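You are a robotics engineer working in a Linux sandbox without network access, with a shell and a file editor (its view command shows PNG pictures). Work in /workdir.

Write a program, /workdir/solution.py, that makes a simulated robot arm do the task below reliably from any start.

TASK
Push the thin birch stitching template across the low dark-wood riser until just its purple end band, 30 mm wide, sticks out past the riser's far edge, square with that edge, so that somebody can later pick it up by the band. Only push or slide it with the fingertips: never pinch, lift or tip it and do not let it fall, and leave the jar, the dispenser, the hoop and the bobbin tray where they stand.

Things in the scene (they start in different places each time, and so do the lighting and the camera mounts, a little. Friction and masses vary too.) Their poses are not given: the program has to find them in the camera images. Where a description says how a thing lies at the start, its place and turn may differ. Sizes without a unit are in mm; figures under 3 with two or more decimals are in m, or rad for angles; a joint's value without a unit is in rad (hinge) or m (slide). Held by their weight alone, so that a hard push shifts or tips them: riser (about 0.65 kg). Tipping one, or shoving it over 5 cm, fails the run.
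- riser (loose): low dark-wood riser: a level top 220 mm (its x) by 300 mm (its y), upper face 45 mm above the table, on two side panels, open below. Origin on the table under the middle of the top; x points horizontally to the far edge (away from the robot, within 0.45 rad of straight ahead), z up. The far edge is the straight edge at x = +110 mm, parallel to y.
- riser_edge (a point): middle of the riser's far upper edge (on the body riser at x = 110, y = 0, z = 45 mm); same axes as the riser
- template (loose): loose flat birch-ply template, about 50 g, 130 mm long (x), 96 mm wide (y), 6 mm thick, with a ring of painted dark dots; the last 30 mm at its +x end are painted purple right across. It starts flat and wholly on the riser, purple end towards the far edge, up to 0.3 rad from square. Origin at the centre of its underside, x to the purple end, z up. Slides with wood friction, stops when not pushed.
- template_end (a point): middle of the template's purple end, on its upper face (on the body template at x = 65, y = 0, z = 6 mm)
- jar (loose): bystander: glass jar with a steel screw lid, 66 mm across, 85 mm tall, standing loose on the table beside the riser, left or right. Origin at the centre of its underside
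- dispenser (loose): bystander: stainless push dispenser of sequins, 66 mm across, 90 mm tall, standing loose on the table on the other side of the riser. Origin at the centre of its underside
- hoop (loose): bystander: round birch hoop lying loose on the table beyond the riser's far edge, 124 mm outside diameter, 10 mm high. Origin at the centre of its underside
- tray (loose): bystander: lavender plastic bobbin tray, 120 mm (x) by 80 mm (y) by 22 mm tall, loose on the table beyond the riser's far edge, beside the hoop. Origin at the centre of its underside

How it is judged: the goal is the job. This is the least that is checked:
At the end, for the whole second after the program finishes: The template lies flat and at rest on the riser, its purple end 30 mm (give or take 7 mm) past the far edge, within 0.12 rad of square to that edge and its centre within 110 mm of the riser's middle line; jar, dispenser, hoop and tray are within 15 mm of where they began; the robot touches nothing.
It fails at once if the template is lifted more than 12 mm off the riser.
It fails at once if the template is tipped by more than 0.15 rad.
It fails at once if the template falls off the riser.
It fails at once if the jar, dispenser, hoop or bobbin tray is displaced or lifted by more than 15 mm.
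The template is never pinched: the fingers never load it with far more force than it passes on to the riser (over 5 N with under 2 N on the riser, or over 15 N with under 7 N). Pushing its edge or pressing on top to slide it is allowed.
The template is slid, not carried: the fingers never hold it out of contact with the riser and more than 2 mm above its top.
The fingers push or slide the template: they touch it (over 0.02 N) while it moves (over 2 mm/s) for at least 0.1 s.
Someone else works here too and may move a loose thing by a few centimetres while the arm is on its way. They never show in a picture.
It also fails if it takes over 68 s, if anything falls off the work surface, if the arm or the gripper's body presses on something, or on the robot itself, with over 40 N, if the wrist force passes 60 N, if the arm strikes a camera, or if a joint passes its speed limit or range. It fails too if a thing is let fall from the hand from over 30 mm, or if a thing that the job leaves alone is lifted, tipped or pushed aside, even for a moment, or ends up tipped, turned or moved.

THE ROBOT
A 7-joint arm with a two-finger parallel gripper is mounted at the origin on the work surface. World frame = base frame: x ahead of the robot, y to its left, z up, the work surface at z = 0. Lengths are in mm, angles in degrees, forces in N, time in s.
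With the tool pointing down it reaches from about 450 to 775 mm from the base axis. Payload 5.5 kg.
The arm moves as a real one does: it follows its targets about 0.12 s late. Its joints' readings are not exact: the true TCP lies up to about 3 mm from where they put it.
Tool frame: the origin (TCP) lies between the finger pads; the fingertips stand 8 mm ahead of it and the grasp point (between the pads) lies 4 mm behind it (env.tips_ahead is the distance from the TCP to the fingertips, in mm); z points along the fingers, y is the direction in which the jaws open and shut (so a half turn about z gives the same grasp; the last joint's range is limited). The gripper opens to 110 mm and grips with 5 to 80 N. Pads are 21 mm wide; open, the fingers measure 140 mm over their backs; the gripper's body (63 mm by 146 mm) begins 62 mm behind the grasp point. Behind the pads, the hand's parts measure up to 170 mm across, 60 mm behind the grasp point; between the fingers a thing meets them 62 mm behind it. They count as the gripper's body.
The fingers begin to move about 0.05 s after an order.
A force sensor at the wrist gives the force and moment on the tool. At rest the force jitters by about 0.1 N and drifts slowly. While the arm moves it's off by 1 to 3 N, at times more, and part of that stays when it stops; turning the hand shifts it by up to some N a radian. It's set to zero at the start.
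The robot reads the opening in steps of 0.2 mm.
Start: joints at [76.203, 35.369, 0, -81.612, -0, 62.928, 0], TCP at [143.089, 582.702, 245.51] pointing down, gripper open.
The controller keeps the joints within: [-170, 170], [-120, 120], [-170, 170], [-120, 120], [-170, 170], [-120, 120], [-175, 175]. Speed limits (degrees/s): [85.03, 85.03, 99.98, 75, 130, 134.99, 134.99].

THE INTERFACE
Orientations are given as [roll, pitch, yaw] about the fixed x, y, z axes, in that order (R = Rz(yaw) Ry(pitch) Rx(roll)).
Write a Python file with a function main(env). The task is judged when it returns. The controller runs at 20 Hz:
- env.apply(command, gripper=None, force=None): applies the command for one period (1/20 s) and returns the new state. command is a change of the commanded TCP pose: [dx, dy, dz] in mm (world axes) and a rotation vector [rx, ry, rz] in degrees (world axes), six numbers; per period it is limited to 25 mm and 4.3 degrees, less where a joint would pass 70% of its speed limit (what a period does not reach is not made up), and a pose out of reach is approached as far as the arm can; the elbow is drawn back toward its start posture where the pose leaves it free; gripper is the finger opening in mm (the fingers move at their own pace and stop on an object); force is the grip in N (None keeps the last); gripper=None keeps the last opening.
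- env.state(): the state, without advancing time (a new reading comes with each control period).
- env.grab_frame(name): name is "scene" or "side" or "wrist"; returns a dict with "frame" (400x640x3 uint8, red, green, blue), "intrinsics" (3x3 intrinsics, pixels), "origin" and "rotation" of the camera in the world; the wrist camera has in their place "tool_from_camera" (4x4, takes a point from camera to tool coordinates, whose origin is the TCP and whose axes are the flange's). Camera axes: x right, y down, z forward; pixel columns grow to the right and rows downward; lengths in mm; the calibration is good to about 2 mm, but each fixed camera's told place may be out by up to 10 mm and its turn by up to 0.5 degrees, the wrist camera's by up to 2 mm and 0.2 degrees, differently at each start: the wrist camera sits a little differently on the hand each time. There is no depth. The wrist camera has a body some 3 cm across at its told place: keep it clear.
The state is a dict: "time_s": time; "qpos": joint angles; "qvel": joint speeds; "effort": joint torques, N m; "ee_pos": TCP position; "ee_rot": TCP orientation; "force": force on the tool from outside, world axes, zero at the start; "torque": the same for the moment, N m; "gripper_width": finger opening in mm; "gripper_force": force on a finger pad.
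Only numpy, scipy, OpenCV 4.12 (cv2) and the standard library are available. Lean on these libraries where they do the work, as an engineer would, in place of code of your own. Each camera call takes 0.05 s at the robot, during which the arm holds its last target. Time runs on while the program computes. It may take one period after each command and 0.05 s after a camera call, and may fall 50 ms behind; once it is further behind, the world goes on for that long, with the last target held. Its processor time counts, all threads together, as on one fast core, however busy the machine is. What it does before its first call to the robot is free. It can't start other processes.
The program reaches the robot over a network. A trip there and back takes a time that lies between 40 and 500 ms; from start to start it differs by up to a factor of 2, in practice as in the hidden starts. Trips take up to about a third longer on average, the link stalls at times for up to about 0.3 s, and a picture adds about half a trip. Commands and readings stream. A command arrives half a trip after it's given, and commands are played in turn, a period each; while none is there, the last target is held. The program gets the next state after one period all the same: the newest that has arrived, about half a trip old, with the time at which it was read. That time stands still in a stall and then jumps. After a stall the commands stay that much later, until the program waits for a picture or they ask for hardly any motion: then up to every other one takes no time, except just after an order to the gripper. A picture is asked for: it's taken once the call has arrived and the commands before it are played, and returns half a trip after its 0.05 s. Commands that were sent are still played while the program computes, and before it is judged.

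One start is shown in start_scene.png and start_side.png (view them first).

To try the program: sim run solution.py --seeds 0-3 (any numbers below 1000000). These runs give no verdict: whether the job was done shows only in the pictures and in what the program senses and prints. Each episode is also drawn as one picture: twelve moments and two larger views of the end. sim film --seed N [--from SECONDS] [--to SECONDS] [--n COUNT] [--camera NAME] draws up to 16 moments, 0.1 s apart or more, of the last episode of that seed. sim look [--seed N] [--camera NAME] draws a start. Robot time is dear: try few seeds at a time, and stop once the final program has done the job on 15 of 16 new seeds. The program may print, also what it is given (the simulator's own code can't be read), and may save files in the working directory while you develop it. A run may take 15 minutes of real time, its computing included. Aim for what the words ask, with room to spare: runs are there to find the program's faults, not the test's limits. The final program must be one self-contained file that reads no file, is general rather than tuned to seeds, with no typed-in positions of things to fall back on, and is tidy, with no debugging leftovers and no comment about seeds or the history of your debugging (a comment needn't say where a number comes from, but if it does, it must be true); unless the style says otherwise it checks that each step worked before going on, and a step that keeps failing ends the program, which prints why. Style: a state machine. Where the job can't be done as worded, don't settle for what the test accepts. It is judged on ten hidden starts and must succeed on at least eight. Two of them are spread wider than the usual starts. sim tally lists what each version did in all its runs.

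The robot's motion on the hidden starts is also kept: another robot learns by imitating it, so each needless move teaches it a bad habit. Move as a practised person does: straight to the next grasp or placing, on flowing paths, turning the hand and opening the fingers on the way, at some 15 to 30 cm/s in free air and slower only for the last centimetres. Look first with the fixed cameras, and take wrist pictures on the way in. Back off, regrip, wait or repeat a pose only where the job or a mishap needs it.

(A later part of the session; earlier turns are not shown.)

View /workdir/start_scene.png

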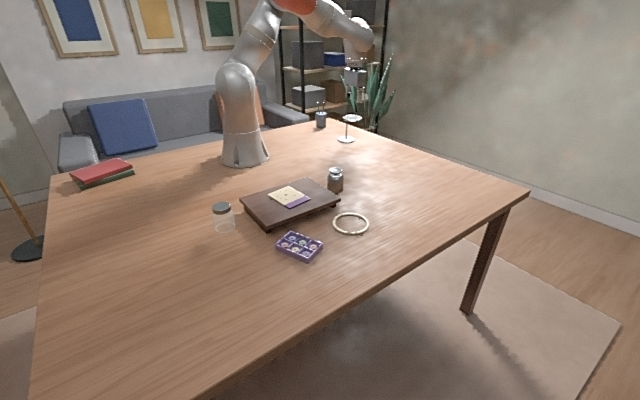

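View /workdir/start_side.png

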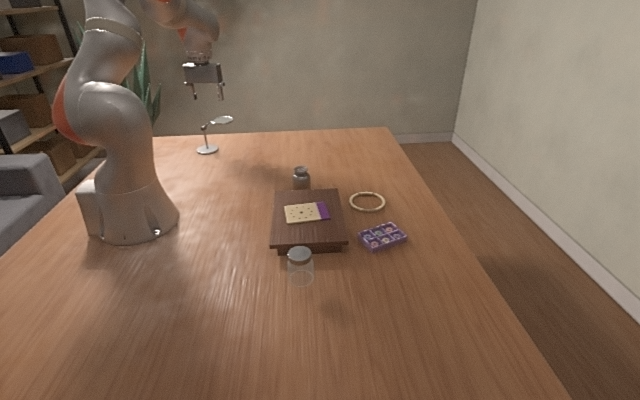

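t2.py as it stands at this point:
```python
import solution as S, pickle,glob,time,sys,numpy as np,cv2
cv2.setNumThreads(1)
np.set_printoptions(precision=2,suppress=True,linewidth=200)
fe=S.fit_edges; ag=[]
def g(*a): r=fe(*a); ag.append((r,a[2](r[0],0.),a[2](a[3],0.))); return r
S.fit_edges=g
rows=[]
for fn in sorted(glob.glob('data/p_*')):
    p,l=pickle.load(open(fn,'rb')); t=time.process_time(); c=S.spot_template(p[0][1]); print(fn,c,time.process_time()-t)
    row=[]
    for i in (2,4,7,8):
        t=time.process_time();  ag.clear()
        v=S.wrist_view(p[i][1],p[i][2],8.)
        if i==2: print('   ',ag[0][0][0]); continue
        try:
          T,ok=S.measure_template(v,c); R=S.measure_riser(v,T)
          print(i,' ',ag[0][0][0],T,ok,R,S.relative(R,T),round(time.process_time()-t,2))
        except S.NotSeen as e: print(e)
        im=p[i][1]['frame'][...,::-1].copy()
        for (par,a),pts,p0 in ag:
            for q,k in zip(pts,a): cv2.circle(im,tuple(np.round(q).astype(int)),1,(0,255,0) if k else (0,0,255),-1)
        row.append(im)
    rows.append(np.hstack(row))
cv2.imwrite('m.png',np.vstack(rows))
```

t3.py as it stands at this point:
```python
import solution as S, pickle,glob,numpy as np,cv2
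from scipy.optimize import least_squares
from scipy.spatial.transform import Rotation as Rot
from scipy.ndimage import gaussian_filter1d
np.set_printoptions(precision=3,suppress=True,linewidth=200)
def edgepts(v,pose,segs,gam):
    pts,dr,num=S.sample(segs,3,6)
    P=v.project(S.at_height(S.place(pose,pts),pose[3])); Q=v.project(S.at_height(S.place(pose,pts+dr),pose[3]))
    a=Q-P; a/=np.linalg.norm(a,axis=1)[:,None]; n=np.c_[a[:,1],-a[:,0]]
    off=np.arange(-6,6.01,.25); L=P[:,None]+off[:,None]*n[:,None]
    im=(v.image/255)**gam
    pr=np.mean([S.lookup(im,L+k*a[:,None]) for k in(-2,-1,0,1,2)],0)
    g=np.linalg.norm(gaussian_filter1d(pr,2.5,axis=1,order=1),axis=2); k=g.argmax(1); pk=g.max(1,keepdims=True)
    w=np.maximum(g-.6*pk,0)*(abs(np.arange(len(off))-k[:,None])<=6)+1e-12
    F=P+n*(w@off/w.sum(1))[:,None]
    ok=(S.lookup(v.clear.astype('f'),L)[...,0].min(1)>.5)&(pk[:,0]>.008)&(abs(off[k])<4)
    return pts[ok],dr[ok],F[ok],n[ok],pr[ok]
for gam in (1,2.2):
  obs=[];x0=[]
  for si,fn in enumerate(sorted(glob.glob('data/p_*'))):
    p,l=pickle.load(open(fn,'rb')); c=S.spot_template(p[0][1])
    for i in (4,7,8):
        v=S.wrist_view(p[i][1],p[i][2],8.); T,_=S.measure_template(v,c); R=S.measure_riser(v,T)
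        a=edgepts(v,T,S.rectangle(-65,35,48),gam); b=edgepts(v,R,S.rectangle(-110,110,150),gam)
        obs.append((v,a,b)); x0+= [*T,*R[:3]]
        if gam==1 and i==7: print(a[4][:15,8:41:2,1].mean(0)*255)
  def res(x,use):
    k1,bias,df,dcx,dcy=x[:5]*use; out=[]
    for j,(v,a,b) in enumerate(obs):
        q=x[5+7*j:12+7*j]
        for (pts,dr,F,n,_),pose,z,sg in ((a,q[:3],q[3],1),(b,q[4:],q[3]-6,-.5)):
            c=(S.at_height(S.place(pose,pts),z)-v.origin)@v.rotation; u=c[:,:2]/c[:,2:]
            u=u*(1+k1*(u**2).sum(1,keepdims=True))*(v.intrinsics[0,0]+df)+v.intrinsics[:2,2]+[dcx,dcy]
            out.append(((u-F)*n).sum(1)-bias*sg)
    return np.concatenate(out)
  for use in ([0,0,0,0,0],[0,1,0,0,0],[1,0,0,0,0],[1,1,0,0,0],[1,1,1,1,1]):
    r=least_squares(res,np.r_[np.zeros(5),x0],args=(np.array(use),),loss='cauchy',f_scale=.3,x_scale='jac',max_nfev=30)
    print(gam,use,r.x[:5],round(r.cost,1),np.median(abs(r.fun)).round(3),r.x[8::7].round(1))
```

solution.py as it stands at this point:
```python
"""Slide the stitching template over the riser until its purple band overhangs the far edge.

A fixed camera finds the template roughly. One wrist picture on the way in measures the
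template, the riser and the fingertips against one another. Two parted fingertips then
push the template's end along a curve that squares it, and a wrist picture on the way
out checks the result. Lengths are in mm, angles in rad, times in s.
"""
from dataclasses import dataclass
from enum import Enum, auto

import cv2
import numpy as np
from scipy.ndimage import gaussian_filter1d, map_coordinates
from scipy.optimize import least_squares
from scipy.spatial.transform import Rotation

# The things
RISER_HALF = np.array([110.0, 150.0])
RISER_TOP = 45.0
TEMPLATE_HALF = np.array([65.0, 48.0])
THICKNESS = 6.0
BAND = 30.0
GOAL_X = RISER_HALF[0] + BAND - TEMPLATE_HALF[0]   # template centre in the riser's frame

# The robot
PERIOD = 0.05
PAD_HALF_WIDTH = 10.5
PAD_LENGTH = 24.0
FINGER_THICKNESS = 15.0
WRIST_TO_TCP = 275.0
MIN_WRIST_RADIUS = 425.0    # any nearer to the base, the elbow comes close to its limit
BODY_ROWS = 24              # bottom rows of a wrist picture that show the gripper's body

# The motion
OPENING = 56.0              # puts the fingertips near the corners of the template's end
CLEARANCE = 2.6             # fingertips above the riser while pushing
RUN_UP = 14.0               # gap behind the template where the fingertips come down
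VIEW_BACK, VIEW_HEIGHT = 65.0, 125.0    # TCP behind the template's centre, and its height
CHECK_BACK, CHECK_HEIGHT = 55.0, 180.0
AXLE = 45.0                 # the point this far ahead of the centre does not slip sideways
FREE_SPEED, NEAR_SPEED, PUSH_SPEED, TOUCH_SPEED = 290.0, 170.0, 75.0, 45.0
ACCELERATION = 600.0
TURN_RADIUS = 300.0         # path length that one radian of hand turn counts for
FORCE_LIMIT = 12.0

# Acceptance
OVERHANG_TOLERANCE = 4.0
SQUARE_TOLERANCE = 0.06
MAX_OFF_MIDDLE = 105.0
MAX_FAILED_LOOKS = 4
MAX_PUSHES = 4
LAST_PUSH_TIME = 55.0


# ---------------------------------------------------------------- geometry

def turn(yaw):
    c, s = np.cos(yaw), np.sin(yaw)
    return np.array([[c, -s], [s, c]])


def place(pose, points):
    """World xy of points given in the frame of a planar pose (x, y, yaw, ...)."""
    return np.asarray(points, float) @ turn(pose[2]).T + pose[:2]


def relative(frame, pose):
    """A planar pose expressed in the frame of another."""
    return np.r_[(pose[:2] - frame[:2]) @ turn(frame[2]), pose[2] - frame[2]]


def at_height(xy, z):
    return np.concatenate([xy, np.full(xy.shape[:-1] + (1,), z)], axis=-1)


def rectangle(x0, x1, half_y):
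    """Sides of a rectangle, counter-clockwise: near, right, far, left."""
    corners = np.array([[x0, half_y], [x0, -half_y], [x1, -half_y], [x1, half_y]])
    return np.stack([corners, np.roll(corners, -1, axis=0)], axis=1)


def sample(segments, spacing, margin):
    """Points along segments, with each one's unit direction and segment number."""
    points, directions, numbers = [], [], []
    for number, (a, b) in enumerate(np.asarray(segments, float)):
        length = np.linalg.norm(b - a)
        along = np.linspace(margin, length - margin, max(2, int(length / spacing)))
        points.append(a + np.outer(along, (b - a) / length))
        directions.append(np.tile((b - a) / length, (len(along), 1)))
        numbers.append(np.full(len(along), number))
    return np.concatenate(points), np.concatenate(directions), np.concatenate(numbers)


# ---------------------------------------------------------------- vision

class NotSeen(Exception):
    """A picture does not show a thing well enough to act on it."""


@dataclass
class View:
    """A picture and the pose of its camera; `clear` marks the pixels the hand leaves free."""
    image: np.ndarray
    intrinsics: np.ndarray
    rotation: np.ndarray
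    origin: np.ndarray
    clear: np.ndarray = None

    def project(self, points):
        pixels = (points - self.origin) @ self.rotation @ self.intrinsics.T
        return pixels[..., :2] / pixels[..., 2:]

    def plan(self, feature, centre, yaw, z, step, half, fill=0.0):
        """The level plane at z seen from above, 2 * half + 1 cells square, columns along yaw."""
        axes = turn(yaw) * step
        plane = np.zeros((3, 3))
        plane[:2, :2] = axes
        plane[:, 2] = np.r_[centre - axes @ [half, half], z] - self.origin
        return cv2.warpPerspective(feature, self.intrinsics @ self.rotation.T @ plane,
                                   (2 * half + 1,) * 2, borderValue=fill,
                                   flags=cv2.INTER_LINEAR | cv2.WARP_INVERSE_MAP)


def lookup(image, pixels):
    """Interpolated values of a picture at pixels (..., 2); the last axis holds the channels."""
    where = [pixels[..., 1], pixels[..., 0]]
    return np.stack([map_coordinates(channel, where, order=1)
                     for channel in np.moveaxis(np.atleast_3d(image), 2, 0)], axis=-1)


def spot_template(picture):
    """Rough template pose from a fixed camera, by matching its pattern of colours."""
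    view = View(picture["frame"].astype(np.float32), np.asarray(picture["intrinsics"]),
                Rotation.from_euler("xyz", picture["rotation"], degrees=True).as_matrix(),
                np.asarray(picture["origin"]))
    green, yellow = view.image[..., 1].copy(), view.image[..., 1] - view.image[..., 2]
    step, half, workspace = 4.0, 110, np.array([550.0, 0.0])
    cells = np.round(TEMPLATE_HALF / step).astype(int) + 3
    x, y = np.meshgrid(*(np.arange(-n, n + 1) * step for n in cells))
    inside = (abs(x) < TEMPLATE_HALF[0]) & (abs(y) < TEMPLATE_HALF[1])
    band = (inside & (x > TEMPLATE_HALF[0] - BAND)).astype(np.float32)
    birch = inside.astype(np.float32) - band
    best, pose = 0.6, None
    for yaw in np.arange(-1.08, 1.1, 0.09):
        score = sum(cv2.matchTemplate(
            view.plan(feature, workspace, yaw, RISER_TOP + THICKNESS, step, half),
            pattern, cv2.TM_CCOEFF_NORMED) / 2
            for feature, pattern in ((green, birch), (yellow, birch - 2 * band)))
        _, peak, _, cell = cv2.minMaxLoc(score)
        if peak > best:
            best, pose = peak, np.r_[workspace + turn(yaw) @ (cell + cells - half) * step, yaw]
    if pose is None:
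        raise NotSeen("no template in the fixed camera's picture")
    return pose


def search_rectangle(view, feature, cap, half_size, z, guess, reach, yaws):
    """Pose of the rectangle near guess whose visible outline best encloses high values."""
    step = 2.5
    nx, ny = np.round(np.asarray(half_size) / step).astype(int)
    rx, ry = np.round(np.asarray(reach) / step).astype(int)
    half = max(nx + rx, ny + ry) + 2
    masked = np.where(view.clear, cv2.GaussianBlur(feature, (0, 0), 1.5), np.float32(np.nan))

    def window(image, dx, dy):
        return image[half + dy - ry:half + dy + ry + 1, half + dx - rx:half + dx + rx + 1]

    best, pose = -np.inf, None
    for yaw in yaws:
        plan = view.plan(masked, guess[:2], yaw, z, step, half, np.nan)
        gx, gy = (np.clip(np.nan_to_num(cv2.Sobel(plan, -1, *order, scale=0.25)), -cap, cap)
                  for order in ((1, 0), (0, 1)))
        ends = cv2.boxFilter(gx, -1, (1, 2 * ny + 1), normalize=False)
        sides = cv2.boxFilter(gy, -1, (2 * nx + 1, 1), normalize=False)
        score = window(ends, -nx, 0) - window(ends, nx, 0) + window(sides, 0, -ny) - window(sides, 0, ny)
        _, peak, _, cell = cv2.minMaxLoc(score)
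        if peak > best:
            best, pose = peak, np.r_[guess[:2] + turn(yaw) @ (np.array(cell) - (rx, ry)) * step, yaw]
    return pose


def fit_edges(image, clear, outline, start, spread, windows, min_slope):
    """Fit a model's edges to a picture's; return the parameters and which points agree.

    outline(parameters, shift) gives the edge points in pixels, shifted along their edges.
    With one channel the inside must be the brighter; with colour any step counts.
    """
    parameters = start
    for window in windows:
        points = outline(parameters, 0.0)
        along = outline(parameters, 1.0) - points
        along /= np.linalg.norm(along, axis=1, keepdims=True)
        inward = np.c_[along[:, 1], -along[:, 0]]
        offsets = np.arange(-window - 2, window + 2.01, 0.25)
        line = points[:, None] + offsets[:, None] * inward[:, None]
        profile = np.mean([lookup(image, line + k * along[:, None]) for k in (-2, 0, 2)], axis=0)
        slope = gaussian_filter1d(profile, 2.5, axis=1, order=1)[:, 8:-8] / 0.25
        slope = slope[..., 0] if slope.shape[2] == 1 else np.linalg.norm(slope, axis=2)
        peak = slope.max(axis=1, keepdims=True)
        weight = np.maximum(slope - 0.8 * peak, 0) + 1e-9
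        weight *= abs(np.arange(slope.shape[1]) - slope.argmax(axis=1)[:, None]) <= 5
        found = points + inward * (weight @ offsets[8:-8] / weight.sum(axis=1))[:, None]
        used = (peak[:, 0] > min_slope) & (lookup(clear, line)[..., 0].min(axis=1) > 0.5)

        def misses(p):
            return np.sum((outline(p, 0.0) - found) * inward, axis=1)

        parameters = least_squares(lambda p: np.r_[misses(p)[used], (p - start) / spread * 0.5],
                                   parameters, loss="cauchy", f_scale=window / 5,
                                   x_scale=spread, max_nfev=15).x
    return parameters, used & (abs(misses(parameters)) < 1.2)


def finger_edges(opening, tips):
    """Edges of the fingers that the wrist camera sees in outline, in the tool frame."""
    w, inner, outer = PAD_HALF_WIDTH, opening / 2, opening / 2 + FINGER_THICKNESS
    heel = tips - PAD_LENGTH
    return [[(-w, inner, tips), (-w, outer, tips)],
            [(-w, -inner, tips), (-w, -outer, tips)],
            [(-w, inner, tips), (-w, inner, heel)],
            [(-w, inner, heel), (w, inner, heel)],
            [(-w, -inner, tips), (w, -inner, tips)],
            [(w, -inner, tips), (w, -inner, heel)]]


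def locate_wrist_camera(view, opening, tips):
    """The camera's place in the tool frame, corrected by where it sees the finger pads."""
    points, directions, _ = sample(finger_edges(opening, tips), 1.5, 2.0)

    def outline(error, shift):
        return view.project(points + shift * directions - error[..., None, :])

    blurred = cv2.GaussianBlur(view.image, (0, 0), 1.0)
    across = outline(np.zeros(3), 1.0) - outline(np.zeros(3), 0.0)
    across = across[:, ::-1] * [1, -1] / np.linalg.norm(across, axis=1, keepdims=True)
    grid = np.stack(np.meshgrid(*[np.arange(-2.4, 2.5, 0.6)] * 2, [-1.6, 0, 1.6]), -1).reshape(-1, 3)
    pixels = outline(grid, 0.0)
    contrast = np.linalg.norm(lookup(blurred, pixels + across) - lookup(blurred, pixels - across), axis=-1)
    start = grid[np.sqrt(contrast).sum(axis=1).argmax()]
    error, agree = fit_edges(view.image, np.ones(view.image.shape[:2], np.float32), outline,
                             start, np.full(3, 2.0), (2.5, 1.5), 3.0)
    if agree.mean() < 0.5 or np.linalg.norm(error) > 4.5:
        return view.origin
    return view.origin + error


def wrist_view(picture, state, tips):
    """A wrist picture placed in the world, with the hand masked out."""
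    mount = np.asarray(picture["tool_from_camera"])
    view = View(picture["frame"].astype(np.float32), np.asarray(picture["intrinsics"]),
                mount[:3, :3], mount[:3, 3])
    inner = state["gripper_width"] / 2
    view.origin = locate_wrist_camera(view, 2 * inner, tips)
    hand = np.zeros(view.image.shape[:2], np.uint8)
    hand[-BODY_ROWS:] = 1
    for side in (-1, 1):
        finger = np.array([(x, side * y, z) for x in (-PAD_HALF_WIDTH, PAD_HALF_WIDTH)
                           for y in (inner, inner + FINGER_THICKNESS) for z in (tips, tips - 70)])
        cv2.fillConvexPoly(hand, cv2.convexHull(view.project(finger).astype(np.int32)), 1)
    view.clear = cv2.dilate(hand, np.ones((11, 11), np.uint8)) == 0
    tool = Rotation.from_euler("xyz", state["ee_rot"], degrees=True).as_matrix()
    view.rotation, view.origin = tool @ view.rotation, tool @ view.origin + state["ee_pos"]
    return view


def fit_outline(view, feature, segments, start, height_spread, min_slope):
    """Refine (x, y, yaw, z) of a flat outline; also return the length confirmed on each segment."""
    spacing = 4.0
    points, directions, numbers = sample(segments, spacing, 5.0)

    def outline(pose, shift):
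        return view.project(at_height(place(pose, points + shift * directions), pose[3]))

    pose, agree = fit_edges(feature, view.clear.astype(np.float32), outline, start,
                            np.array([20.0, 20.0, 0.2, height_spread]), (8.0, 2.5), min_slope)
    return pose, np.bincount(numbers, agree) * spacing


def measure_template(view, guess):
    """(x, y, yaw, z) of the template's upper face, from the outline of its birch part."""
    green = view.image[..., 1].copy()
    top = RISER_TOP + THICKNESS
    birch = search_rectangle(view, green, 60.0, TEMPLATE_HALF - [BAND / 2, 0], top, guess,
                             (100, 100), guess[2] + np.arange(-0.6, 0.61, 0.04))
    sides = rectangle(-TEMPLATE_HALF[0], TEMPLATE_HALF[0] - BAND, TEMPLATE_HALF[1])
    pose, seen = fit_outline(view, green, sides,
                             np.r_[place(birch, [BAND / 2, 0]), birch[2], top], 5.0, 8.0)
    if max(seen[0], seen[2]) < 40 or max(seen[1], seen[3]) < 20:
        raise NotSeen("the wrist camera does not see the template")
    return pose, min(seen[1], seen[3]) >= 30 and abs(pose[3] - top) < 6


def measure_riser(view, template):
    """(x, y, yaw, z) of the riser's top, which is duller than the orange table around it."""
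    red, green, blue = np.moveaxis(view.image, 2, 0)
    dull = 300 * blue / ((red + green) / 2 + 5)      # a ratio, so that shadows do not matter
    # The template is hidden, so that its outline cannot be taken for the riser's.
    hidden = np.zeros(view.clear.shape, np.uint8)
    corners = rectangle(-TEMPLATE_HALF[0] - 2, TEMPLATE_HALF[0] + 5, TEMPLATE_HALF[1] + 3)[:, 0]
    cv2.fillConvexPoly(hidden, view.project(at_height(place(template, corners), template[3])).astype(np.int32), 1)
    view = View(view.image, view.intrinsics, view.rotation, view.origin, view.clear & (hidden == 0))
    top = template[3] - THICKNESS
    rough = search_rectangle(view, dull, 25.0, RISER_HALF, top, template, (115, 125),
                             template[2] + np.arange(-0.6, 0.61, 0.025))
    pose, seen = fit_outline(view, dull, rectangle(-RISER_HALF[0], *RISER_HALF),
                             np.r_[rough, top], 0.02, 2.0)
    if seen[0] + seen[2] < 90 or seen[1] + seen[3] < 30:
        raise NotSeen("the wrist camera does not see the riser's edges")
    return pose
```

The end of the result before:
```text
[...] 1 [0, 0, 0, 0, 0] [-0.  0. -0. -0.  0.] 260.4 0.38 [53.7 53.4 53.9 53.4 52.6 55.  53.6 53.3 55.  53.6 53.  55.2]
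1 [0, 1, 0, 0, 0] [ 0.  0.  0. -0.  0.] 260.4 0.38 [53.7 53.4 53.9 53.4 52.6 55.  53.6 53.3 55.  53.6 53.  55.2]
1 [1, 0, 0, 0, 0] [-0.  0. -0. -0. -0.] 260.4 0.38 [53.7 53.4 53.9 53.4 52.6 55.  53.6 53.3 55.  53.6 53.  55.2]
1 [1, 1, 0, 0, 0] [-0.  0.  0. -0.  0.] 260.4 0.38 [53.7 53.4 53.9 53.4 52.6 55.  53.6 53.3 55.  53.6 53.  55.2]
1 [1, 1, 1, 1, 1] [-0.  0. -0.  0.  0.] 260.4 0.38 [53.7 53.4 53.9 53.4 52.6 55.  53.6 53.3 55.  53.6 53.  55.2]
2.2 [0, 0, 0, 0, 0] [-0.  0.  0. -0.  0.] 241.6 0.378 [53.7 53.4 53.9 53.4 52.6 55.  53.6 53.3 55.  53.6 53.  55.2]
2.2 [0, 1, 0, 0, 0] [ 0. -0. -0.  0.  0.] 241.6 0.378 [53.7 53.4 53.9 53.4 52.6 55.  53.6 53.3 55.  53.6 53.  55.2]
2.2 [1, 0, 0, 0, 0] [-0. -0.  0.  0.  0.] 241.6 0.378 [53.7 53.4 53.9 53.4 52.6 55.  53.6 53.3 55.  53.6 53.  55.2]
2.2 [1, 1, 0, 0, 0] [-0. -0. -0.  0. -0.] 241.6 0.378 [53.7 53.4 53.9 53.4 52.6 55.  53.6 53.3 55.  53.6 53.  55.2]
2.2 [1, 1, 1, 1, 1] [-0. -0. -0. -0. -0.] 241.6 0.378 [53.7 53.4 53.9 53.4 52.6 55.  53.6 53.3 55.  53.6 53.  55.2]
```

```bash
cd /workdir; sed -i "s/loss='cauchy',f_scale=.3,x_scale='jac',max_nfev=30/loss='soft_l1',f_scale=.2,x_scale=np.r_[.01,.3,2,2,2,np.tile([1,1,.005,1,1,1,.005],len(obs))],max_nfev=60/" t3.py; sed -i 's/loss="cauchy", f_scale=window \/ 5/loss="soft_l1", f_scale=window \/ 8/' solution.py; python3 t2.py; python3 t3.py
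```

```text
data/p_565_-177.pkl [ 566.41 -174.18   -0.09] 0.20032639499999982
    [0.05 0.55 1.1 ]
4   [0.39 0.19 1.85] [ 562.06 -172.06   -0.14   53.68] True [ 587.28 -165.4     0.07   47.61] [-25.62  -4.93  -0.2 ] 0.41
7   [0.33 0.22 1.68] [ 561.64 -172.54   -0.14   53.43] True [ 585.85 -167.5     0.06   47.43] [-24.45  -3.67  -0.19] 0.38
8   [0.56 0.1  2.09] [ 563.01 -171.79   -0.14   53.81] True [ 583.86 -165.53    0.07   47.48] [-21.23  -4.81  -0.21] 0.41
data/p_580_-61.pkl [578.61 -66.19  -0.18] 0.17402576000000014
    [0.01 0.9  2.28]
4   [0.45 0.73 2.72] [581.64 -66.72  -0.22  53.26] True [574.13 -75.11  -0.11  46.59] [ 6.51  9.18 -0.11] 0.43
7   [0.67 0.7  3.06] [580.99 -67.08  -0.22  52.58] True [570.78 -75.52  -0.12  46.58] [ 9.17  9.56 -0.11] 0.38
8   [-0.38  0.67  1.38] [583.53 -66.85  -0.22  54.99] True [572.35 -74.7   -0.12  48.53] [10.2   9.09 -0.1 ] 0.39
data/p_588_-105.pkl [ 592.08 -112.24   -0.09] 0.1498192540000005
    [-1.08 -1.05 -0.17]
4   [-0.84 -1.14  0.17] [ 590.1  -120.4    -0.12   53.59] True [608.62 -99.23  -0.32  47.57] [-11.   -25.88   0.2 ] 0.37
7   [-0.78 -1.16  0.12] [ 589.42 -120.9    -0.12   53.27] True [605.75 -99.18  -0.33  47.27] [ -8.47 -25.82   0.21] 0.34
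8   [-2.94 -1.33 -3.77] [ 590.46 -118.96   -0.12   53.99] True [604.92 -96.68  -0.32  47.98] [ -6.61 -25.73   0.21] 0.4
data/p_605_-41.pkl [597.57 -38.07  -0.27] 0.1654185410000002
    [-0.89  0.88  1.3 ]
4   [-0.64  0.77  1.95] [617.83 -47.74  -0.3   53.35] True [605.8  -73.51  -0.44  47.34] [-0.06 28.44  0.13] 0.42
7   [-0.55  0.79  1.84] [617.1  -48.22  -0.3   52.96] True [601.99 -73.1   -0.44  46.96] [ 3.08 28.94  0.14] 0.25
8   [-1.32  0.71  0.54] [619.55 -48.07  -0.3   55.14] True [603.46 -72.09  -0.44  48.84] [ 4.25 28.6   0.14] 0.23
[ 64.302  63.491  62.332  60.842  59.383  60.615  68.356  89.751 122.137 152.575 170.822 178.157 180.862 180.522 179.583 178.554 177.887]
[ 68.245  67.184  66.295  65.546  63.994  65.229  71.872  87.598 117.628 147.861 160.904 162.528 161.593 159.986 158.605 157.62  157.064]
[ 56.17   55.092  53.869  52.224  50.362  54.697  61.491  91.521 129.653 155.833 176.686 182.657 184.189 183.521 182.292 181.258 180.274]
[ 61.892  61.053  59.853  58.268  56.073  56.997  67.164  91.211 131.743 169.827 187.252 191.525 191.248 189.718 188.291 187.349 186.885]
1 [0, 0, 0, 0, 0] [ -0.067   1.066 -10.536   6.426  50.729] 132.5 0.198 [51.8 53.4 51.8 51.5 52.6 53.6 52.4 53.3 52.3 51.4 53.  52.7]
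1 [0, 1, 0, 0, 0] [  0.006   0.454 -39.425 -20.405   3.222] 82.4 0.126 [51.6 52.8 52.  51.6 51.9 53.7 52.  52.6 52.4 51.  52.3 53. ]
1 [1, 0, 0, 0, 0] [-0.012  0.951 16.738  4.006 27.467] 121.6 0.19 [53.1 54.3 52.9 52.7 53.  54.7 53.3 53.9 53.3 52.6 53.4 54. ]
1 [1, 1, 0, 0, 0] [  0.003   0.491  33.862  75.283 118.6  ] 81.8 0.125 [51.3 52.5 51.8 51.4 51.8 53.4 51.8 52.4 52.2 50.8 52.2 52.7]
1 [1, 1, 1, 1, 1] [-0.006  0.422 -9.712 -0.405 -2.717] 65.3 0.1 [59.6 57.4 59.7 59.7 56.4 61.3 59.9 57.2 60.  59.2 56.7 60.8]
2.2 [0, 0, 0, 0, 0] [ 0.008  0.04  -0.824 -4.572 -1.06 ] 90.5 0.147 [53.  53.  51.8 51.4 52.2 53.5 52.4 52.9 52.3 52.1 52.6 52.9]
2.2 [0, 1, 0, 0, 0] [  0.012   0.339  -1.402 -12.513 -16.128] 67.7 0.111 [51.5 52.5 51.9 51.2 51.8 53.5 51.4 52.4 52.4 50.8 52.1 52.9]
2.2 [1, 0, 0, 0, 0] [-0.006  0.716 -5.577 -2.23   1.272] 87.1 0.146 [53.2 53.5 52.2 51.9 52.5 54.1 52.7 53.3 52.8 52.3 52.8 53.4]
2.2 [1, 1, 0, 0, 0] [  0.003   0.369 -41.885  14.986 193.234] 67.3 0.111 [51.3 52.3 51.7 51.  51.6 53.2 51.2 52.2 52.2 50.6 51.9 52.7]
2.2 [1, 1, 1, 1, 1] [-0.003  0.3   -8.755 -0.193 -1.927] 56.1 0.093 [58.4 56.5 58.5 58.4 55.6 60.1 58.5 56.3 58.9 58.  55.9 59.7]
```

```bash
cd /workdir; cat > t4.py <<'E'
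import pickle,glob,numpy as np,cv2
rows=[]
for fn in sorted(glob.glob('data/p_*')):
    p,l=pickle.load(open(fn,'rb')); r=[]
    for i in (4,7,8):
        im=p[i][1]['frame'].astype('f'); R,G,B=np.moveaxis(im,2,0)
        r.append(np.clip((300*B/((R+G)/2+5)-120)*1.7,0,255))
    rows.append(np.hstack(r))
cv2.imwrite('m.png',np.vstack(rows).astype('uint8'))
p,l=pickle.load(open('data/p_565_-177.pkl','rb')); print(p[4][1]['frame'][220:244,380:386].mean(1).round())
E
python3 t4.py
```

View /workdir/m.png

```text
[[115.  84.  69.]
 [112.  81.  66.]
 [111.  80.  64.]
 [110.  79.  64.]
 [111.  80.  64.]
 [114.  83.  67.]
 [118.  88.  72.]
 [118.  88.  72.]
 [118.  87.  71.]
 [117.  86.  69.]
 [112.  80.  62.]
 [120.  87.  67.]
 [142. 107.  84.]
 [143. 107.  82.]
 [143. 106.  79.]
 [148. 111.  83.]
 [151. 113.  84.]
 [152. 114.  85.]
 [149. 110.  81.]
 [148. 110.  80.]
 [154. 116.  86.]
 [156. 118.  88.]
 [157. 118.  88.]
 [152. 112.  82.]]
```

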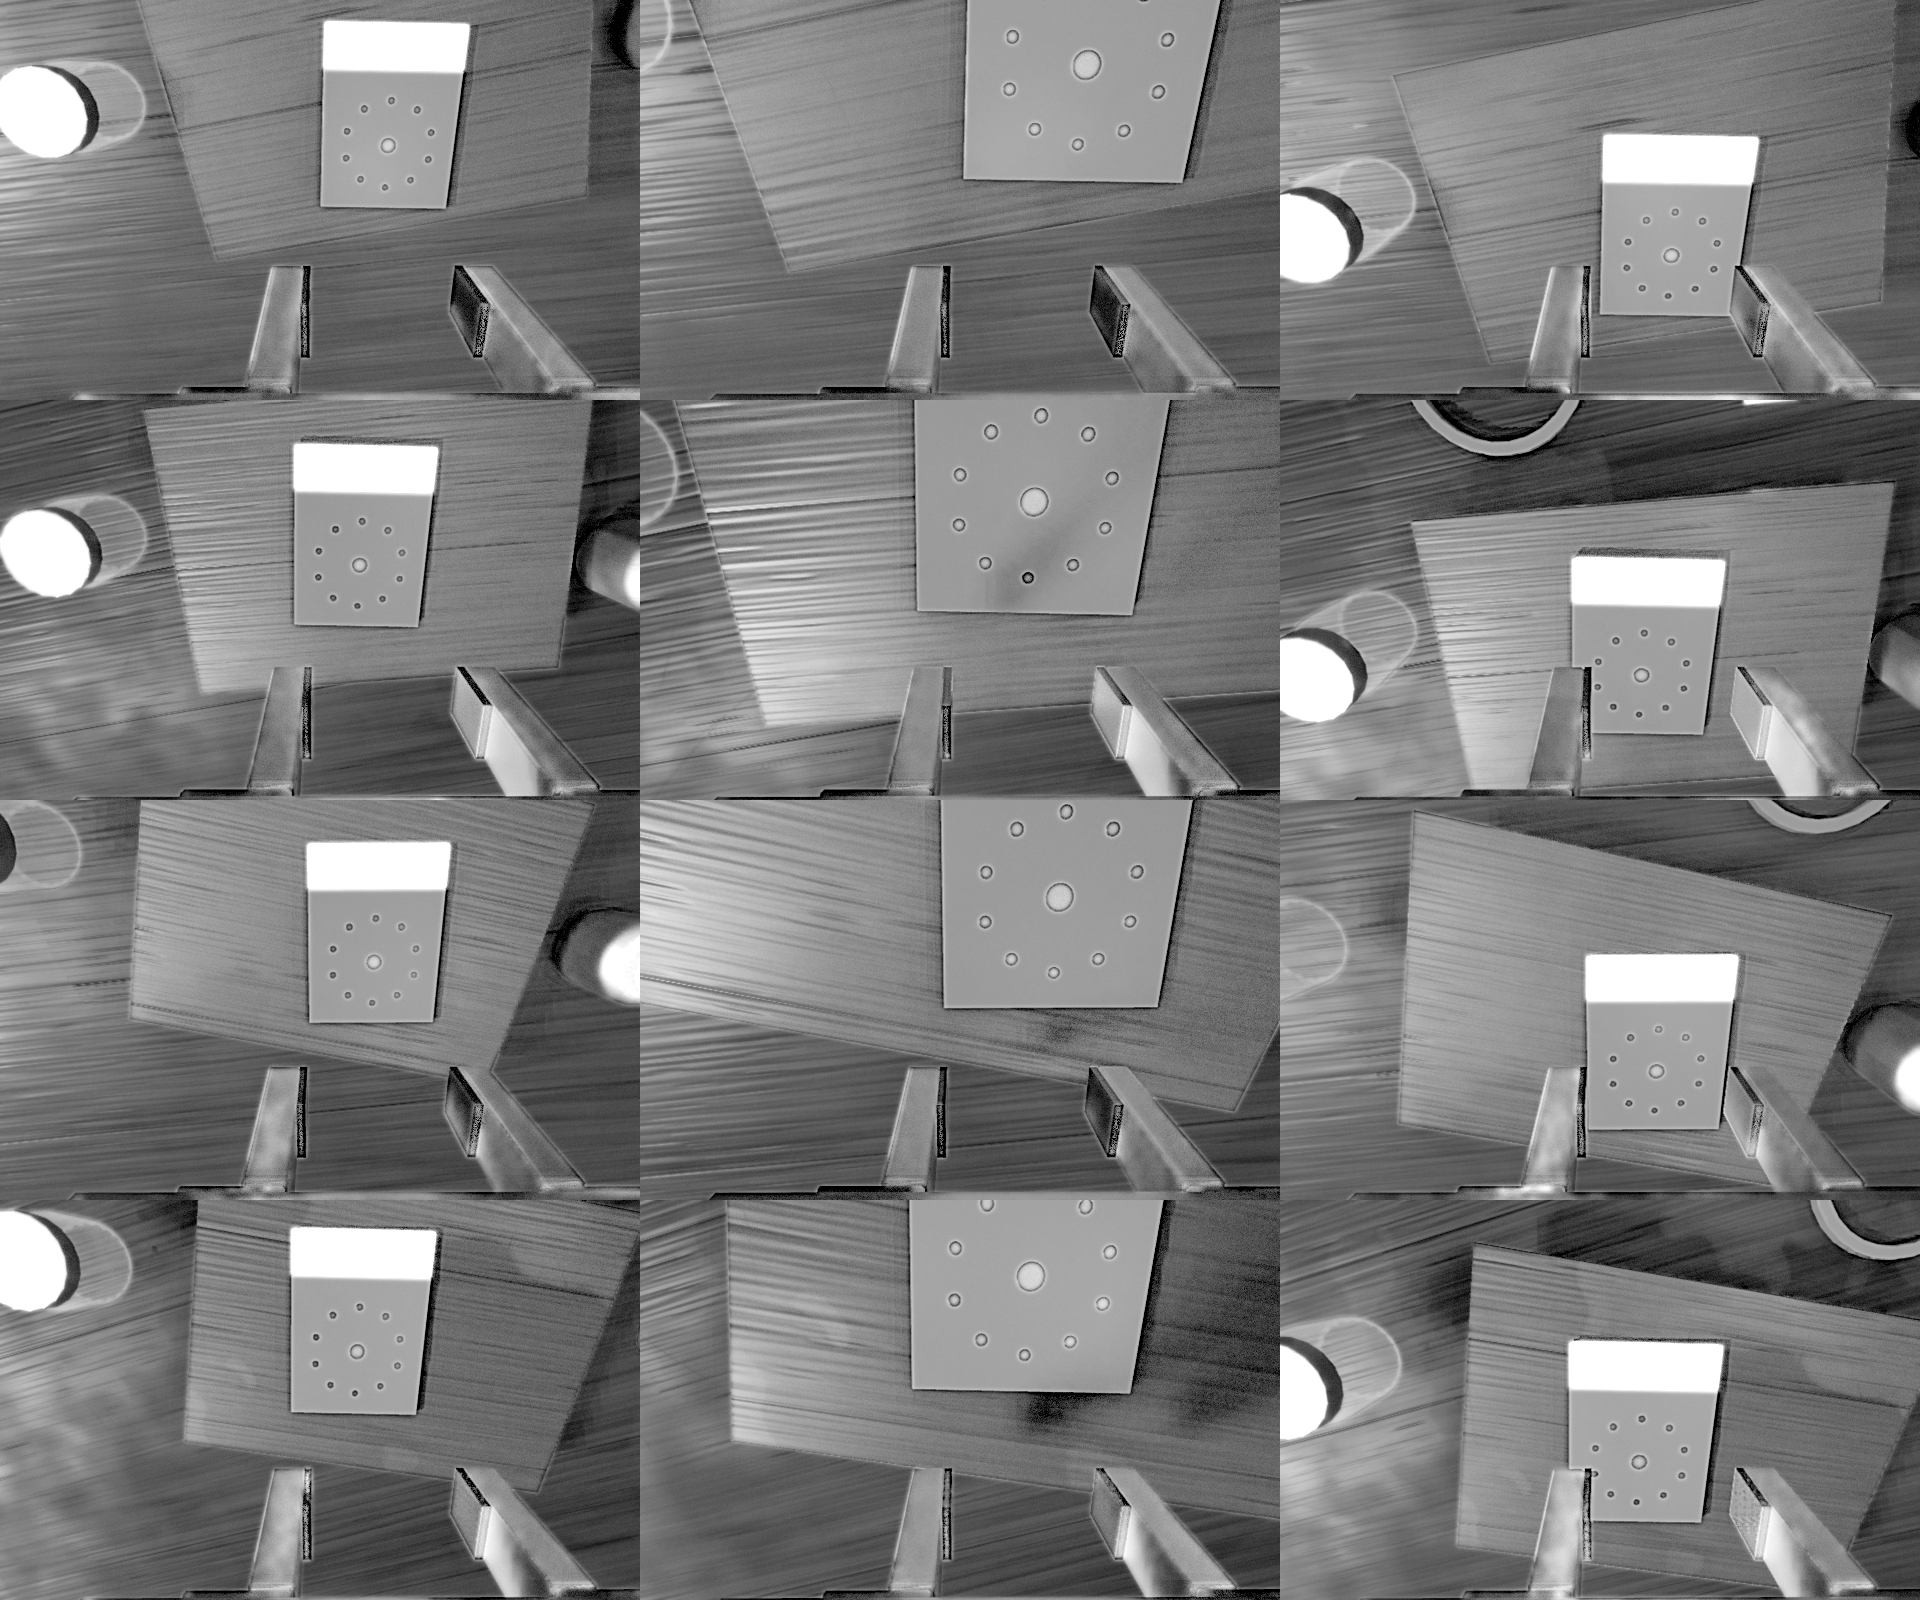

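```bash
cd /workdir; python3 - <<'E'
s=open('solution.py').read()
a=s.index('def fit_edges'); b=s.index('def finger_edges')
s=s[:a]+'''def fit_edges(view, outline, start, spread, windows):
    """Fit a model's edges to a picture's; return the parameters and which points agree.

    outline(parameters, shift) gives the edge points in pixels, shifted along their edges.
    Each round takes the steepest step within a window (pixels) across each point.
    """
    parameters, step, pad = start, 0.5, 4
    for window in windows:
        points = outline(parameters, 0.0)
        along = outline(parameters, 1.0) - points
        along /= np.linalg.norm(along, axis=1, keepdims=True)
        across = np.c_[along[:, 1], -along[:, 0]]
        offsets = np.arange(-window / step - pad, window / step + pad + 1) * step
        line = points[:, None] + offsets[:, None] * across[:, None]
        profile = sum(lookup(view.image, line + k * along[:, None]) for k in (-2, 0, 2)) / 3
        slope = gaussian_filter1d(profile.sum(axis=2), 1.3, axis=1, order=1)[:, pad:-pad] / step
        where = abs(slope).argmax(axis=1)[:, None]
        peak = np.take_along_axis(slope, where, axis=1)
        weight = np.maximum(slope * np.sign(peak) - 0.6 * abs(peak), 0) + 1e-9
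        weight *= abs(np.arange(slope.shape[1]) - where) <= 3
        offset = weight @ offsets[pad:-pad] / weight.sum(axis=1) + BLEED * np.tanh(peak[:, 0] / 100)
        found = points + offset[:, None] * across
        used = (abs(peak[:, 0]) > 9) & (lookup(view.clear, line).min(axis=1) > 0.99)

        def misses(p):
            return np.sum((outline(p, 0.0) - found) * across, axis=1)

        def residuals(change):
            return np.r_[misses(parameters + change * spread)[used],
                         0.5 * ((parameters - start) / spread + change)]

        parameters = parameters + spread * least_squares(
            residuals, np.zeros(len(start)), loss="soft_l1", f_scale=window / 8, ftol=1e-3).x
    return parameters, used & (abs(misses(parameters)) < 1.0)


'''+s[b:]
a=s.index('def lookup'); b=s.index('def spot_template')
s=s[:a]+'''def lookup(image, pixels):
    """Interpolated values of a picture at a two-dimensional array of pixels."""
    return cv2.remap(image, pixels.astype(np.float32), None, cv2.INTER_LINEAR)


'''+s[b:]
s=s.replace("gaussian_filter1d, map_coordinates","gaussian_filter1d")
s=s.replace("np.where(view.clear, cv2","np.where(view.clear > 0, cv2")
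s=s.replace("BODY_ROWS = 24 ","BLEED = 0.35                # pixels by which a bright area spills over a dark one\nBODY_ROWS = 24 ")
a=s.index('def locate_wrist_camera')
s=s[:a]+'''def view_from_hand(picture):
    """A wrist picture with its camera's told pose in the tool frame."""
    mount = np.asarray(picture["tool_from_camera"])
    image = picture["frame"].astype(np.float32)
    return View(image, np.asarray(picture["intrinsics"]), mount[:3, :3], mount[:3, 3],
                np.ones(image.shape[:2], np.float32))


def measure_mount_error(picture, opening, tips):
    """How far the wrist camera sits from its told place, from where it sees the finger pads."""
    view = view_from_hand(picture)
    points, directions, _ = sample(finger_edges(opening, tips), 1.5, 2.0)

    def outline(error, shift):
        return view.project(points + shift * directions - error[..., None, :])

    along = outline(np.zeros(3), 1.0) - outline(np.zeros(3), 0.0)
    across = along[:, ::-1] * [1, -1] / np.linalg.norm(along, axis=1, keepdims=True)
    grid = np.stack(np.meshgrid(*[np.arange(-2.8, 2.9, 0.4)] * 2, [-2, -1, 0, 1, 2]), -1).reshape(-1, 3)
    pixels = outline(grid, 0.0)
    grey = cv2.GaussianBlur(view.image.sum(axis=2), (0, 0), 0.7)
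    contrast = abs(lookup(grey, pixels + across) - lookup(grey, pixels - across))
    error, agree = fit_edges(view, outline, grid[np.sqrt(contrast).sum(axis=1).argmax()],
                             np.full(3, 2.0), (2.0, 1.5))
    return error if agree.mean() > 0.6 and np.linalg.norm(error) < 4.5 else None


def wrist_view(picture, state, tips, mount_error):
    """A wrist picture placed in the world, with the hand masked out."""
    view = view_from_hand(picture)
    if mount_error is not None:
        view.origin = view.origin + mount_error
    inner = state["gripper_width"] / 2
    view.clear[-BODY_ROWS:] = 0
    for side in (-1, 1):
        view.hide([(x, side * y, z) for x in (-PAD_HALF_WIDTH - 1.5, PAD_HALF_WIDTH + 1.5)
                   for y in (inner - 1.5, inner + FINGER_THICKNESS + 1.5) for z in (tips + 1, tips - 70)])
    tool = Rotation.from_euler("xyz", state["ee_rot"], degrees=True).as_matrix()
    view.rotation, view.origin = tool @ view.rotation, tool @ view.origin + state["ee_pos"]
    return view


def fit_outline(view, segments, start, height_spread):
    """Refine (x, y, yaw, z) of a flat outline; also return the length confirmed on each segment."""
    spacing = 3.0
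    points, directions, numbers = sample(segments, spacing, 4.0)

    def outline(pose, shift):
        return view.project(at_height(place(pose, points + shift * directions), pose[3]))

    pose, agree = fit_edges(view, outline, start, np.array([20.0, 20.0, 0.2, height_spread]),
                            (9.0, 4.0, 2.0))
    return pose, np.bincount(numbers, agree) * spacing


def measure_template(view, guess):
    """(x, y, yaw, z) of the template's upper face, and whether enough shows to trust z."""
    top = RISER_TOP + THICKNESS
    birch = search_rectangle(view, view.image[..., 1].copy(), 60.0, TEMPLATE_HALF - [BAND / 2, 0],
                             top, guess, (110, 110), guess[2] + np.arange(-0.6, 0.61, 0.06))
    sides = rectangle(-TEMPLATE_HALF[0], TEMPLATE_HALF[0] - BAND, TEMPLATE_HALF[1])
    pose, seen = fit_outline(view, sides, np.r_[place(birch, [BAND / 2, 0]), birch[2], top], 5.0)
    if max(seen[0], seen[2]) < 35 or max(seen[1], seen[3]) < 15 or abs(pose[3] - top) > 8:
        raise NotSeen("the wrist camera does not see the template")
    # A side wall that faces the camera would blur the width from which the height is taken.
    camera_aside = abs(relative(pose, np.r_[view.origin[:2], 0])[1])
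    return pose, min(seen[1], seen[3]) >= 35 and camera_aside < TEMPLATE_HALF[1] + 5


def measure_riser(view, template):
    """(x, y, yaw, z) of the riser's top, which is duller than the orange table around it."""
    red, green, blue = cv2.split(view.image)
    dull = blue - red + 300 * blue / ((red + green) / 2 + 5)    # the ratio holds in shadow too
    view = replace(view, clear=view.clear.copy())
    corners = rectangle(-TEMPLATE_HALF[0] - 1, TEMPLATE_HALF[0] + 4, TEMPLATE_HALF[1] + 3)[:, 0]
    view.hide(at_height(place(template, corners), template[3]))
    top = template[3] - THICKNESS
    rough = search_rectangle(view, dull, 40.0, RISER_HALF, top, template, (105, 115),
                             template[2] + np.arange(-0.6, 0.61, 0.03))
    pose, seen = fit_outline(view, rectangle(-RISER_HALF[0], *RISER_HALF), np.r_[rough, top], 0.02)
    if seen[0] + seen[2] < 90 or seen[1] + seen[3] < 30:
        raise NotSeen("the wrist camera does not see the riser's edges")
    return pose


# ---------------------------------------------------------------- motion
# A hand pose is (x, y, z, yaw, lean): fingers down, the wrist camera ahead along yaw,
# and the hand leaning that way over its fingertips. A path's rows add a speed.

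class Bumped(Exception):
    """The wrist felt more force than sliding the template can explain."""


def orientation(pose):
    return Rotation.from_euler("yz", [np.pi + pose[4], pose[3]])


def lean_for(xy, yaw):
    """The least lean that keeps the wrist far enough from the base for a TCP at xy."""
    ahead, aside = xy @ turn(yaw)
    shortfall = np.sqrt(max(MIN_WRIST_RADIUS ** 2 - aside ** 2, 0.0)) - ahead
    return np.arcsin(np.clip(shortfall / WRIST_TO_TCP, 0.0, 0.35))


def viewing_pose(template, back, height):
    xy = place(template, [-back, 0])
    start_of_push = place(template, [-TEMPLATE_HALF[0] - PAD_HALF_WIDTH - RUN_UP, 0])
    return np.r_[xy, height, template[2], lean_for(start_of_push, template[2])]


def sweep(start, end):
    """An arc about the base that stays high, over whatever stands on the way, until late."""
    u = np.linspace(0, 1, 60)[1:, None]
    path = start + u * (end - start)
    radius = np.hypot(*start[:2]) * (1 - u) + np.hypot(*end[:2]) * u
    path[:, :2] *= radius / np.linalg.norm(path[:, :2], axis=1, keepdims=True)
    path[:, 2] = start[2] + (end[2] - start[2]) * (1 - np.cos(np.pi * u[:, 0] ** 2.5)) / 2
    return np.c_[path, np.full(len(path), FREE_SPEED)]


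def slide_poses(start, end_x, way):
    """Template poses in the riser's frame that end square at end_x; way is +1 out, -1 back.

    The template is steered like a cart with an axle ahead of its centre, which keeps the
    line of the pushing force between the two fingertips.
    """
    u = np.linspace(0, 1, 40)
    yaw = start[2] * np.clip(1 - u / 0.85, 0, 1)
    heading = np.c_[np.cos(yaw), np.sin(yaw)]
    travel = cumulative_trapezoid(heading, u, axis=0, initial=0)
    axle = start[:2] + way * AXLE * heading[0]
    axle = axle + travel * (end_x + way * AXLE - axle[0]) / travel[-1, 0]
    return np.c_[axle - way * AXLE * heading, yaw]


def push_paths(template, riser, clearance, tips):
    """The path down and through the push, the path away, and where the template should end."""
    start = relative(riser, template)
    room_to_square = abs(start[2]) * MIN_TURN_RADIUS
    way = 1 if GOAL_X - start[0] >= room_to_square else -1
    slide = slide_poses(start, GOAL_X if way > 0 else min(GOAL_X, start[0] - room_to_square), way)
    slide = np.c_[place(riser, slide[:, :2]), slide[:, 2] + riser[2]]

    lean = viewing_pose(template, 0, 0)[4] if way > 0 else 0.0
    face = PAD_HALF_WIDTH * np.cos(lean) - tips * np.sin(lean) + (THICKNESS - clearance) * np.tan(lean)
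    z = riser[3] + clearance + tips * np.cos(lean) + PAD_HALF_WIDTH * np.sin(lean)

    def behind(pose, gap, rise, speed):
        xy = place(pose, [-way * (TEMPLATE_HALF[0] + face + gap), 0])
        return np.r_[xy, z + rise, pose[2], lean, speed]

    push = [behind(slide[0], RUN_UP + 2, 22, NEAR_SPEED), behind(slide[0], RUN_UP, 3, TOUCH_SPEED),
            behind(slide[0], RUN_UP - 4, 0, TOUCH_SPEED), behind(slide[0], 0, 0, TOUCH_SPEED)]
    push += [behind(pose, 0, 0, PUSH_SPEED) for pose in slide[1:]]
    above = np.r_[place(slide[-1], [-CHECK_BACK, 0]), CHECK_HEIGHT, slide[-1, 2], lean, FREE_SPEED]
    away = [behind(slide[-1], 5, 2, PUSH_SPEED), behind(slide[-1], 7, 25, NEAR_SPEED), above]
    return np.array(push), np.array(away), slide[-1]


def timed(start, path):
    """One hand pose per period along a path, from rest to rest, with its corners rounded."""
    poses = np.vstack([start, path[:, :5]])
    lengths = np.linalg.norm(np.diff(poses, axis=0) * [1, 1, 1, TURN_RADIUS, TURN_RADIUS], axis=1)
    knots = np.r_[0, np.cumsum(lengths + 1e-3)]
    s = np.linspace(0, knots[-1], int(knots[-1]) + 3)
    squared = path[np.searchsorted(knots, s).clip(1, len(path)) - 1, 5] ** 2
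    squared[[0, -1]] = 0
    gain = 2 * ACCELERATION * s
    squared = np.minimum(np.minimum.accumulate(squared - gain) + gain,
                         np.minimum.accumulate((squared + gain)[::-1])[::-1] - gain)
    speed = np.sqrt(squared.clip(0))
    times = np.r_[0, np.cumsum(2 * np.diff(s) / (speed[1:] + speed[:-1]))]
    s = np.interp(np.arange(-PERIOD, times[-1] + 3 * PERIOD, PERIOD), times, s)
    poses = np.column_stack([np.interp(s, knots, column) for column in poses.T])
    return gaussian_filter1d(poses, 1.0, axis=0, mode="nearest", radius=2)


class Arm:
    """Streams paths to the robot and keeps track of the commanded pose."""

    def __init__(self, env):
        self.env = env
        self.adopt(env.state())

    def adopt(self, state):
        self.rotation = Rotation.from_euler("xyz", state["ee_rot"], degrees=True)
        ahead = self.rotation.apply([-1, 0, 0])
        self.pose = np.r_[state["ee_pos"], np.arctan2(ahead[1], ahead[0]), -np.arcsin(ahead[2])]

    def follow(self, path, guarded=False):
        at_rest = np.array(self.env.state()["force"])
        for pose in timed(self.pose, np.atleast_2d(path)):
            rotation = orientation(pose)
            command = np.r_[pose[:3] - self.pose[:3], (rotation * self.rotation.inv()).as_rotvec(degrees=True)]
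            state = self.env.apply(command, gripper=OPENING)
            self.pose, self.rotation = pose, rotation
            if guarded and np.linalg.norm(state["force"] - at_rest) > FORCE_LIMIT:
                raise Bumped

    def wrist_picture(self):
        """A picture taken once the lagging arm has caught up, with the state that goes with it."""
        for _ in range(SETTLE_PERIODS):
            self.env.apply(np.zeros(6))
        picture = self.env.grab_frame("wrist")
        state = self.env.state()
        for _ in range(20):     # after a stall the newest reading may still be from the move
            if np.abs(state["qvel"]).max() < 0.5:
                break
            state = self.env.apply(np.zeros(6))
        if np.linalg.norm(state["ee_pos"] - self.pose[:3]) > 1.0:
            self.adopt(state)   # the controller cut part of the move short
        return picture, state


# ---------------------------------------------------------------- the job

class State(Enum):
    SURVEY = auto()     # find the template with a fixed camera
    APPROACH = auto()   # bring the hand over the template's near end
    MEASURE = auto()    # measure template and riser from the wrist, and decide what is left
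    PUSH = auto()       # come down, slide the template, and rise clear
    DONE = auto()
    FAILED = auto()


class Job:
    """The state machine: each method does one step and returns the next state."""

    def __init__(self, env):
        self.env = env
        self.arm = Arm(env)
        self.template = self.riser = self.mount_error = None
        self.pushed_from = None
        self.clearance = CLEARANCE
        self.view_height = VIEW_HEIGHT
        self.failed_looks = self.pushes = 0

    def run(self):
        steps = {State.SURVEY: self.survey, State.APPROACH: self.approach,
                 State.MEASURE: self.measure, State.PUSH: self.push}
        state = State.SURVEY
        while state in steps:
            state = steps[state]()

    def give_up(self, reason):
        print(f"Stopped: {reason}.")
        return State.FAILED

    def look_again(self, reason, state):
        self.failed_looks += 1
        if self.failed_looks > MAX_FAILED_LOOKS:
            return self.give_up(reason)
        print(f"Looking again: {reason}.")
        return state

    def survey(self):
        camera = ("scene", "side")[self.failed_looks % 2]
        try:
            self.template = spot_template(self.env.grab_frame(camera))
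        except NotSeen as error:
            return self.look_again(error, State.SURVEY)
        return State.APPROACH

    def approach(self):
        rise = self.view_height - VIEW_HEIGHT
        self.arm.follow(sweep(self.arm.pose, viewing_pose(self.template, VIEW_BACK - rise / 3, self.view_height)))
        return State.MEASURE

    def measure(self):
        picture, state = self.arm.wrist_picture()
        if self.mount_error is None:
            self.mount_error = measure_mount_error(picture, state["gripper_width"], self.env.tips_ahead)
        view = wrist_view(picture, state, self.env.tips_ahead, self.mount_error)
        try:
            self.template, well_seen = measure_template(view, self.template)
        except NotSeen as error:
            self.view_height = CHECK_HEIGHT
            return self.look_again(error, State.SURVEY)
        if not well_seen and self.pushes == 0:
            return self.look_again("the template lies too far to one side of the view", State.APPROACH)
        try:
            self.riser = measure_riser(view, self.template)
        except NotSeen as error:
            self.view_height = max(self.arm.pose[2] + 30, CHECK_HEIGHT)
            return self.look_again(error, State.APPROACH)
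        return self.decide()

    def decide(self):
        x, y, yaw = relative(self.riser, self.template)
        overhang = x + TEMPLATE_HALF[0] * np.cos(yaw) - RISER_HALF[0]
        print(f"Overhang {overhang:.1f} mm, {yaw:+.3f} rad from square, {y:+.0f} mm from the middle line.")
        if abs(y) > MAX_OFF_MIDDLE:
            return self.give_up("the template lies too near the riser's side")
        if abs(overhang - BAND) <= OVERHANG_TOLERANCE and abs(yaw) <= SQUARE_TOLERANCE:
            print("Done.")
            return State.DONE
        if self.pushes >= MAX_PUSHES or self.env.state()["time_s"] > LAST_PUSH_TIME:
            return self.give_up(f"the template is still not in place after {self.pushes} pushes")
        if self.pushed_from is not None and np.linalg.norm(self.template[:2] - self.pushed_from) < 2:
            self.clearance -= 1.0   # the fingertips passed over the template
        return State.PUSH

    def push(self):
        self.pushes += 1
        push, away, expected = push_paths(self.template, self.riser, self.clearance, self.env.tips_ahead)
        try:
            self.arm.follow(push, guarded=True)
        except Bumped:
            print("The fingertips bumped into something: rising to look again.")
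            self.arm.follow(self.arm.pose.tolist()[:2] + [VIEW_HEIGHT, *self.arm.pose[3:], NEAR_SPEED])
            self.clearance += 0.7
            self.pushed_from = None
            return State.MEASURE
        self.arm.follow(away)
        self.pushed_from, self.template = self.template[:2], expected
        return State.MEASURE


def main(env):
    cv2.setNumThreads(1)
    Job(env).run()
'''
s=s.replace("from dataclasses import dataclass","from dataclasses import dataclass, replace").replace("from scipy.ndimage","from scipy.integrate import cumulative_trapezoid\nfrom scipy.ndimage")
s=s.replace('''    def plan(self''','''    def hide(self, points):
        """Mark what lies behind the convex hull of these points as not clear."""
        cv2.fillConvexPoly(self.clear, cv2.convexHull(np.rint(self.project(points)).astype(np.int32)), 0)

    def plan(self''')
s=s.replace("PERIOD = 0.05\n","PERIOD = 0.05\nSETTLE_PERIODS = 3\n").replace("FREE_SPEED, NEAR","MIN_TURN_RADIUS = 90.0      # of the template's slide\nFREE_SPEED, NEAR",1).replace("MAX_OFF_MIDDLE = 105.0","MAX_OFF_MIDDLE = 110.0")
open('solution.py','w').write(s)
E
cat > t2.py <<'E'
import solution as S, pickle,glob,time,sys,numpy as np,cv2
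cv2.setNumThreads(1)
np.set_printoptions(precision=2,suppress=True,linewidth=200)
fe=S.fit_edges; ag=[]
def g(*a): r=fe(*a); ag.append((r,a[1](r[0],0.))); return r
S.fit_edges=g
for fn in sorted(glob.glob('data/p_*')):
    p,l=pickle.load(open(fn,'rb')); t=time.process_time(); c=S.spot_template(p[0][1]); print(fn,c,time.process_time()-t)
    for i in (2,4,7,8):
        t=time.process_time();  ag.clear()
        e=S.measure_mount_error(p[i][1],p[i][2]['gripper_width'],8.)
        if i==2: print('   ',e); continue
        if i==4: e0=e
        v=S.wrist_view(p[i][1],p[i][2],8.,e0); t1=time.process_time()
        try:
          T,ok=S.measure_template(v,c); t2=time.process_time(); R=S.measure_riser(v,T)
          print(i,' ',e,T,ok,R,S.relative(R,T),np.diff([t,t1,t2,time.process_time()]),[int(a[0][1].sum()) for a in ag])
        except S.NotSeen as e: print(e)
E
python3 t2.py
```

```text
data/p_565_-177.pkl [ 566.41 -174.18   -0.09] 0.27283780199999996
    [0.13 0.26 1.47]
4   [0.17 0.27 1.27] [ 562.06 -172.2    -0.14   52.91] True [ 584.57 -166.43    0.07   46.25] [-22.86  -4.21  -0.21] [0.05 0.07 0.25] [80, 130, 198]
7   [0.07 0.3  1.11] [ 561.8  -172.64   -0.14   53.36] True [ 584.83 -167.4     0.07   47.36] [-23.34  -3.61  -0.21] [0.07 0.06 0.14] [80, 80, 114]
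8   [0.32 0.17 1.56] [ 562.86 -171.83   -0.14   53.43] True [ 585.57 -165.98    0.07   46.77] [-23.05  -4.27  -0.21] [0.03 0.04 0.13] [79, 114, 236]
data/p_580_-61.pkl [578.61 -66.19  -0.18] 0.10049661699999968
    [-0.08  0.92  2.07]
4   [0.23 0.81 2.24] [581.58 -66.75  -0.22  52.41] True [571.47 -74.93  -0.12  45.91] [ 9.1   9.28 -0.11] [0.03 0.04 0.14] [77, 130, 193]
7   [0.46 0.77 2.78] [581.4  -67.12  -0.22  52.95] True [571.94 -75.97  -0.12  46.95] [ 8.37  9.89 -0.1 ] [0.03 0.04 0.11] [76, 89, 100]
8   [-0.42  0.78  1.18] [582.36 -66.58  -0.22  53.  ] True [571.15 -74.57  -0.12  46.77] [10.2   9.25 -0.1 ] [0.03 0.04 0.13] [72, 105, 206]
data/p_588_-105.pkl [ 592.08 -112.24   -0.09] 0.10111643999999975
    [-1.2  -1.08 -0.35]
4   [-1.1  -1.05 -0.33] [ 590.09 -120.49   -0.12   52.69] True [605.87 -99.06  -0.32  46.68] [ -8.28 -25.3    0.2 ] [0.02 0.03 0.16] [79, 130, 167]
7   [-1.08 -1.08 -0.33] [ 589.73 -120.93   -0.12   53.26] True [606.21 -97.68  -0.32  47.26] [ -8.36 -27.25   0.2 ] [0.03 0.04 0.12] [80, 88, 94]
8   [-1.55 -1.13 -1.01] [ 590.77 -120.25   -0.12   53.05] True [606.   -98.42  -0.32  46.69] [ -7.53 -25.54   0.21] [0.02 0.04 0.12] [69, 93, 233]
data/p_605_-41.pkl [597.57 -38.07  -0.27] 0.09246048600000023
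    [-1.09  0.98  0.89]
4   [-0.87  0.87  1.56] [617.83 -47.76  -0.3   52.42] True [602.83 -72.46  -0.44  45.33] [ 3.08 28.73  0.14] [0.03 0.04 0.14] [73, 130, 178]
7   [-0.8   0.88  1.42] [617.41 -48.3   -0.3   52.78] True [602.87 -73.72  -0.44  46.78] [ 2.4  29.19  0.13] [0.03 0.04 0.11] [76, 83, 97]
8   [-1.38  0.82  0.45] [618.59 -47.75  -0.3   52.98] True [602.93 -72.05  -0.44  45.76] [ 3.77 28.66  0.14] [0.03 0.04 0.13] [62, 109, 202]
```

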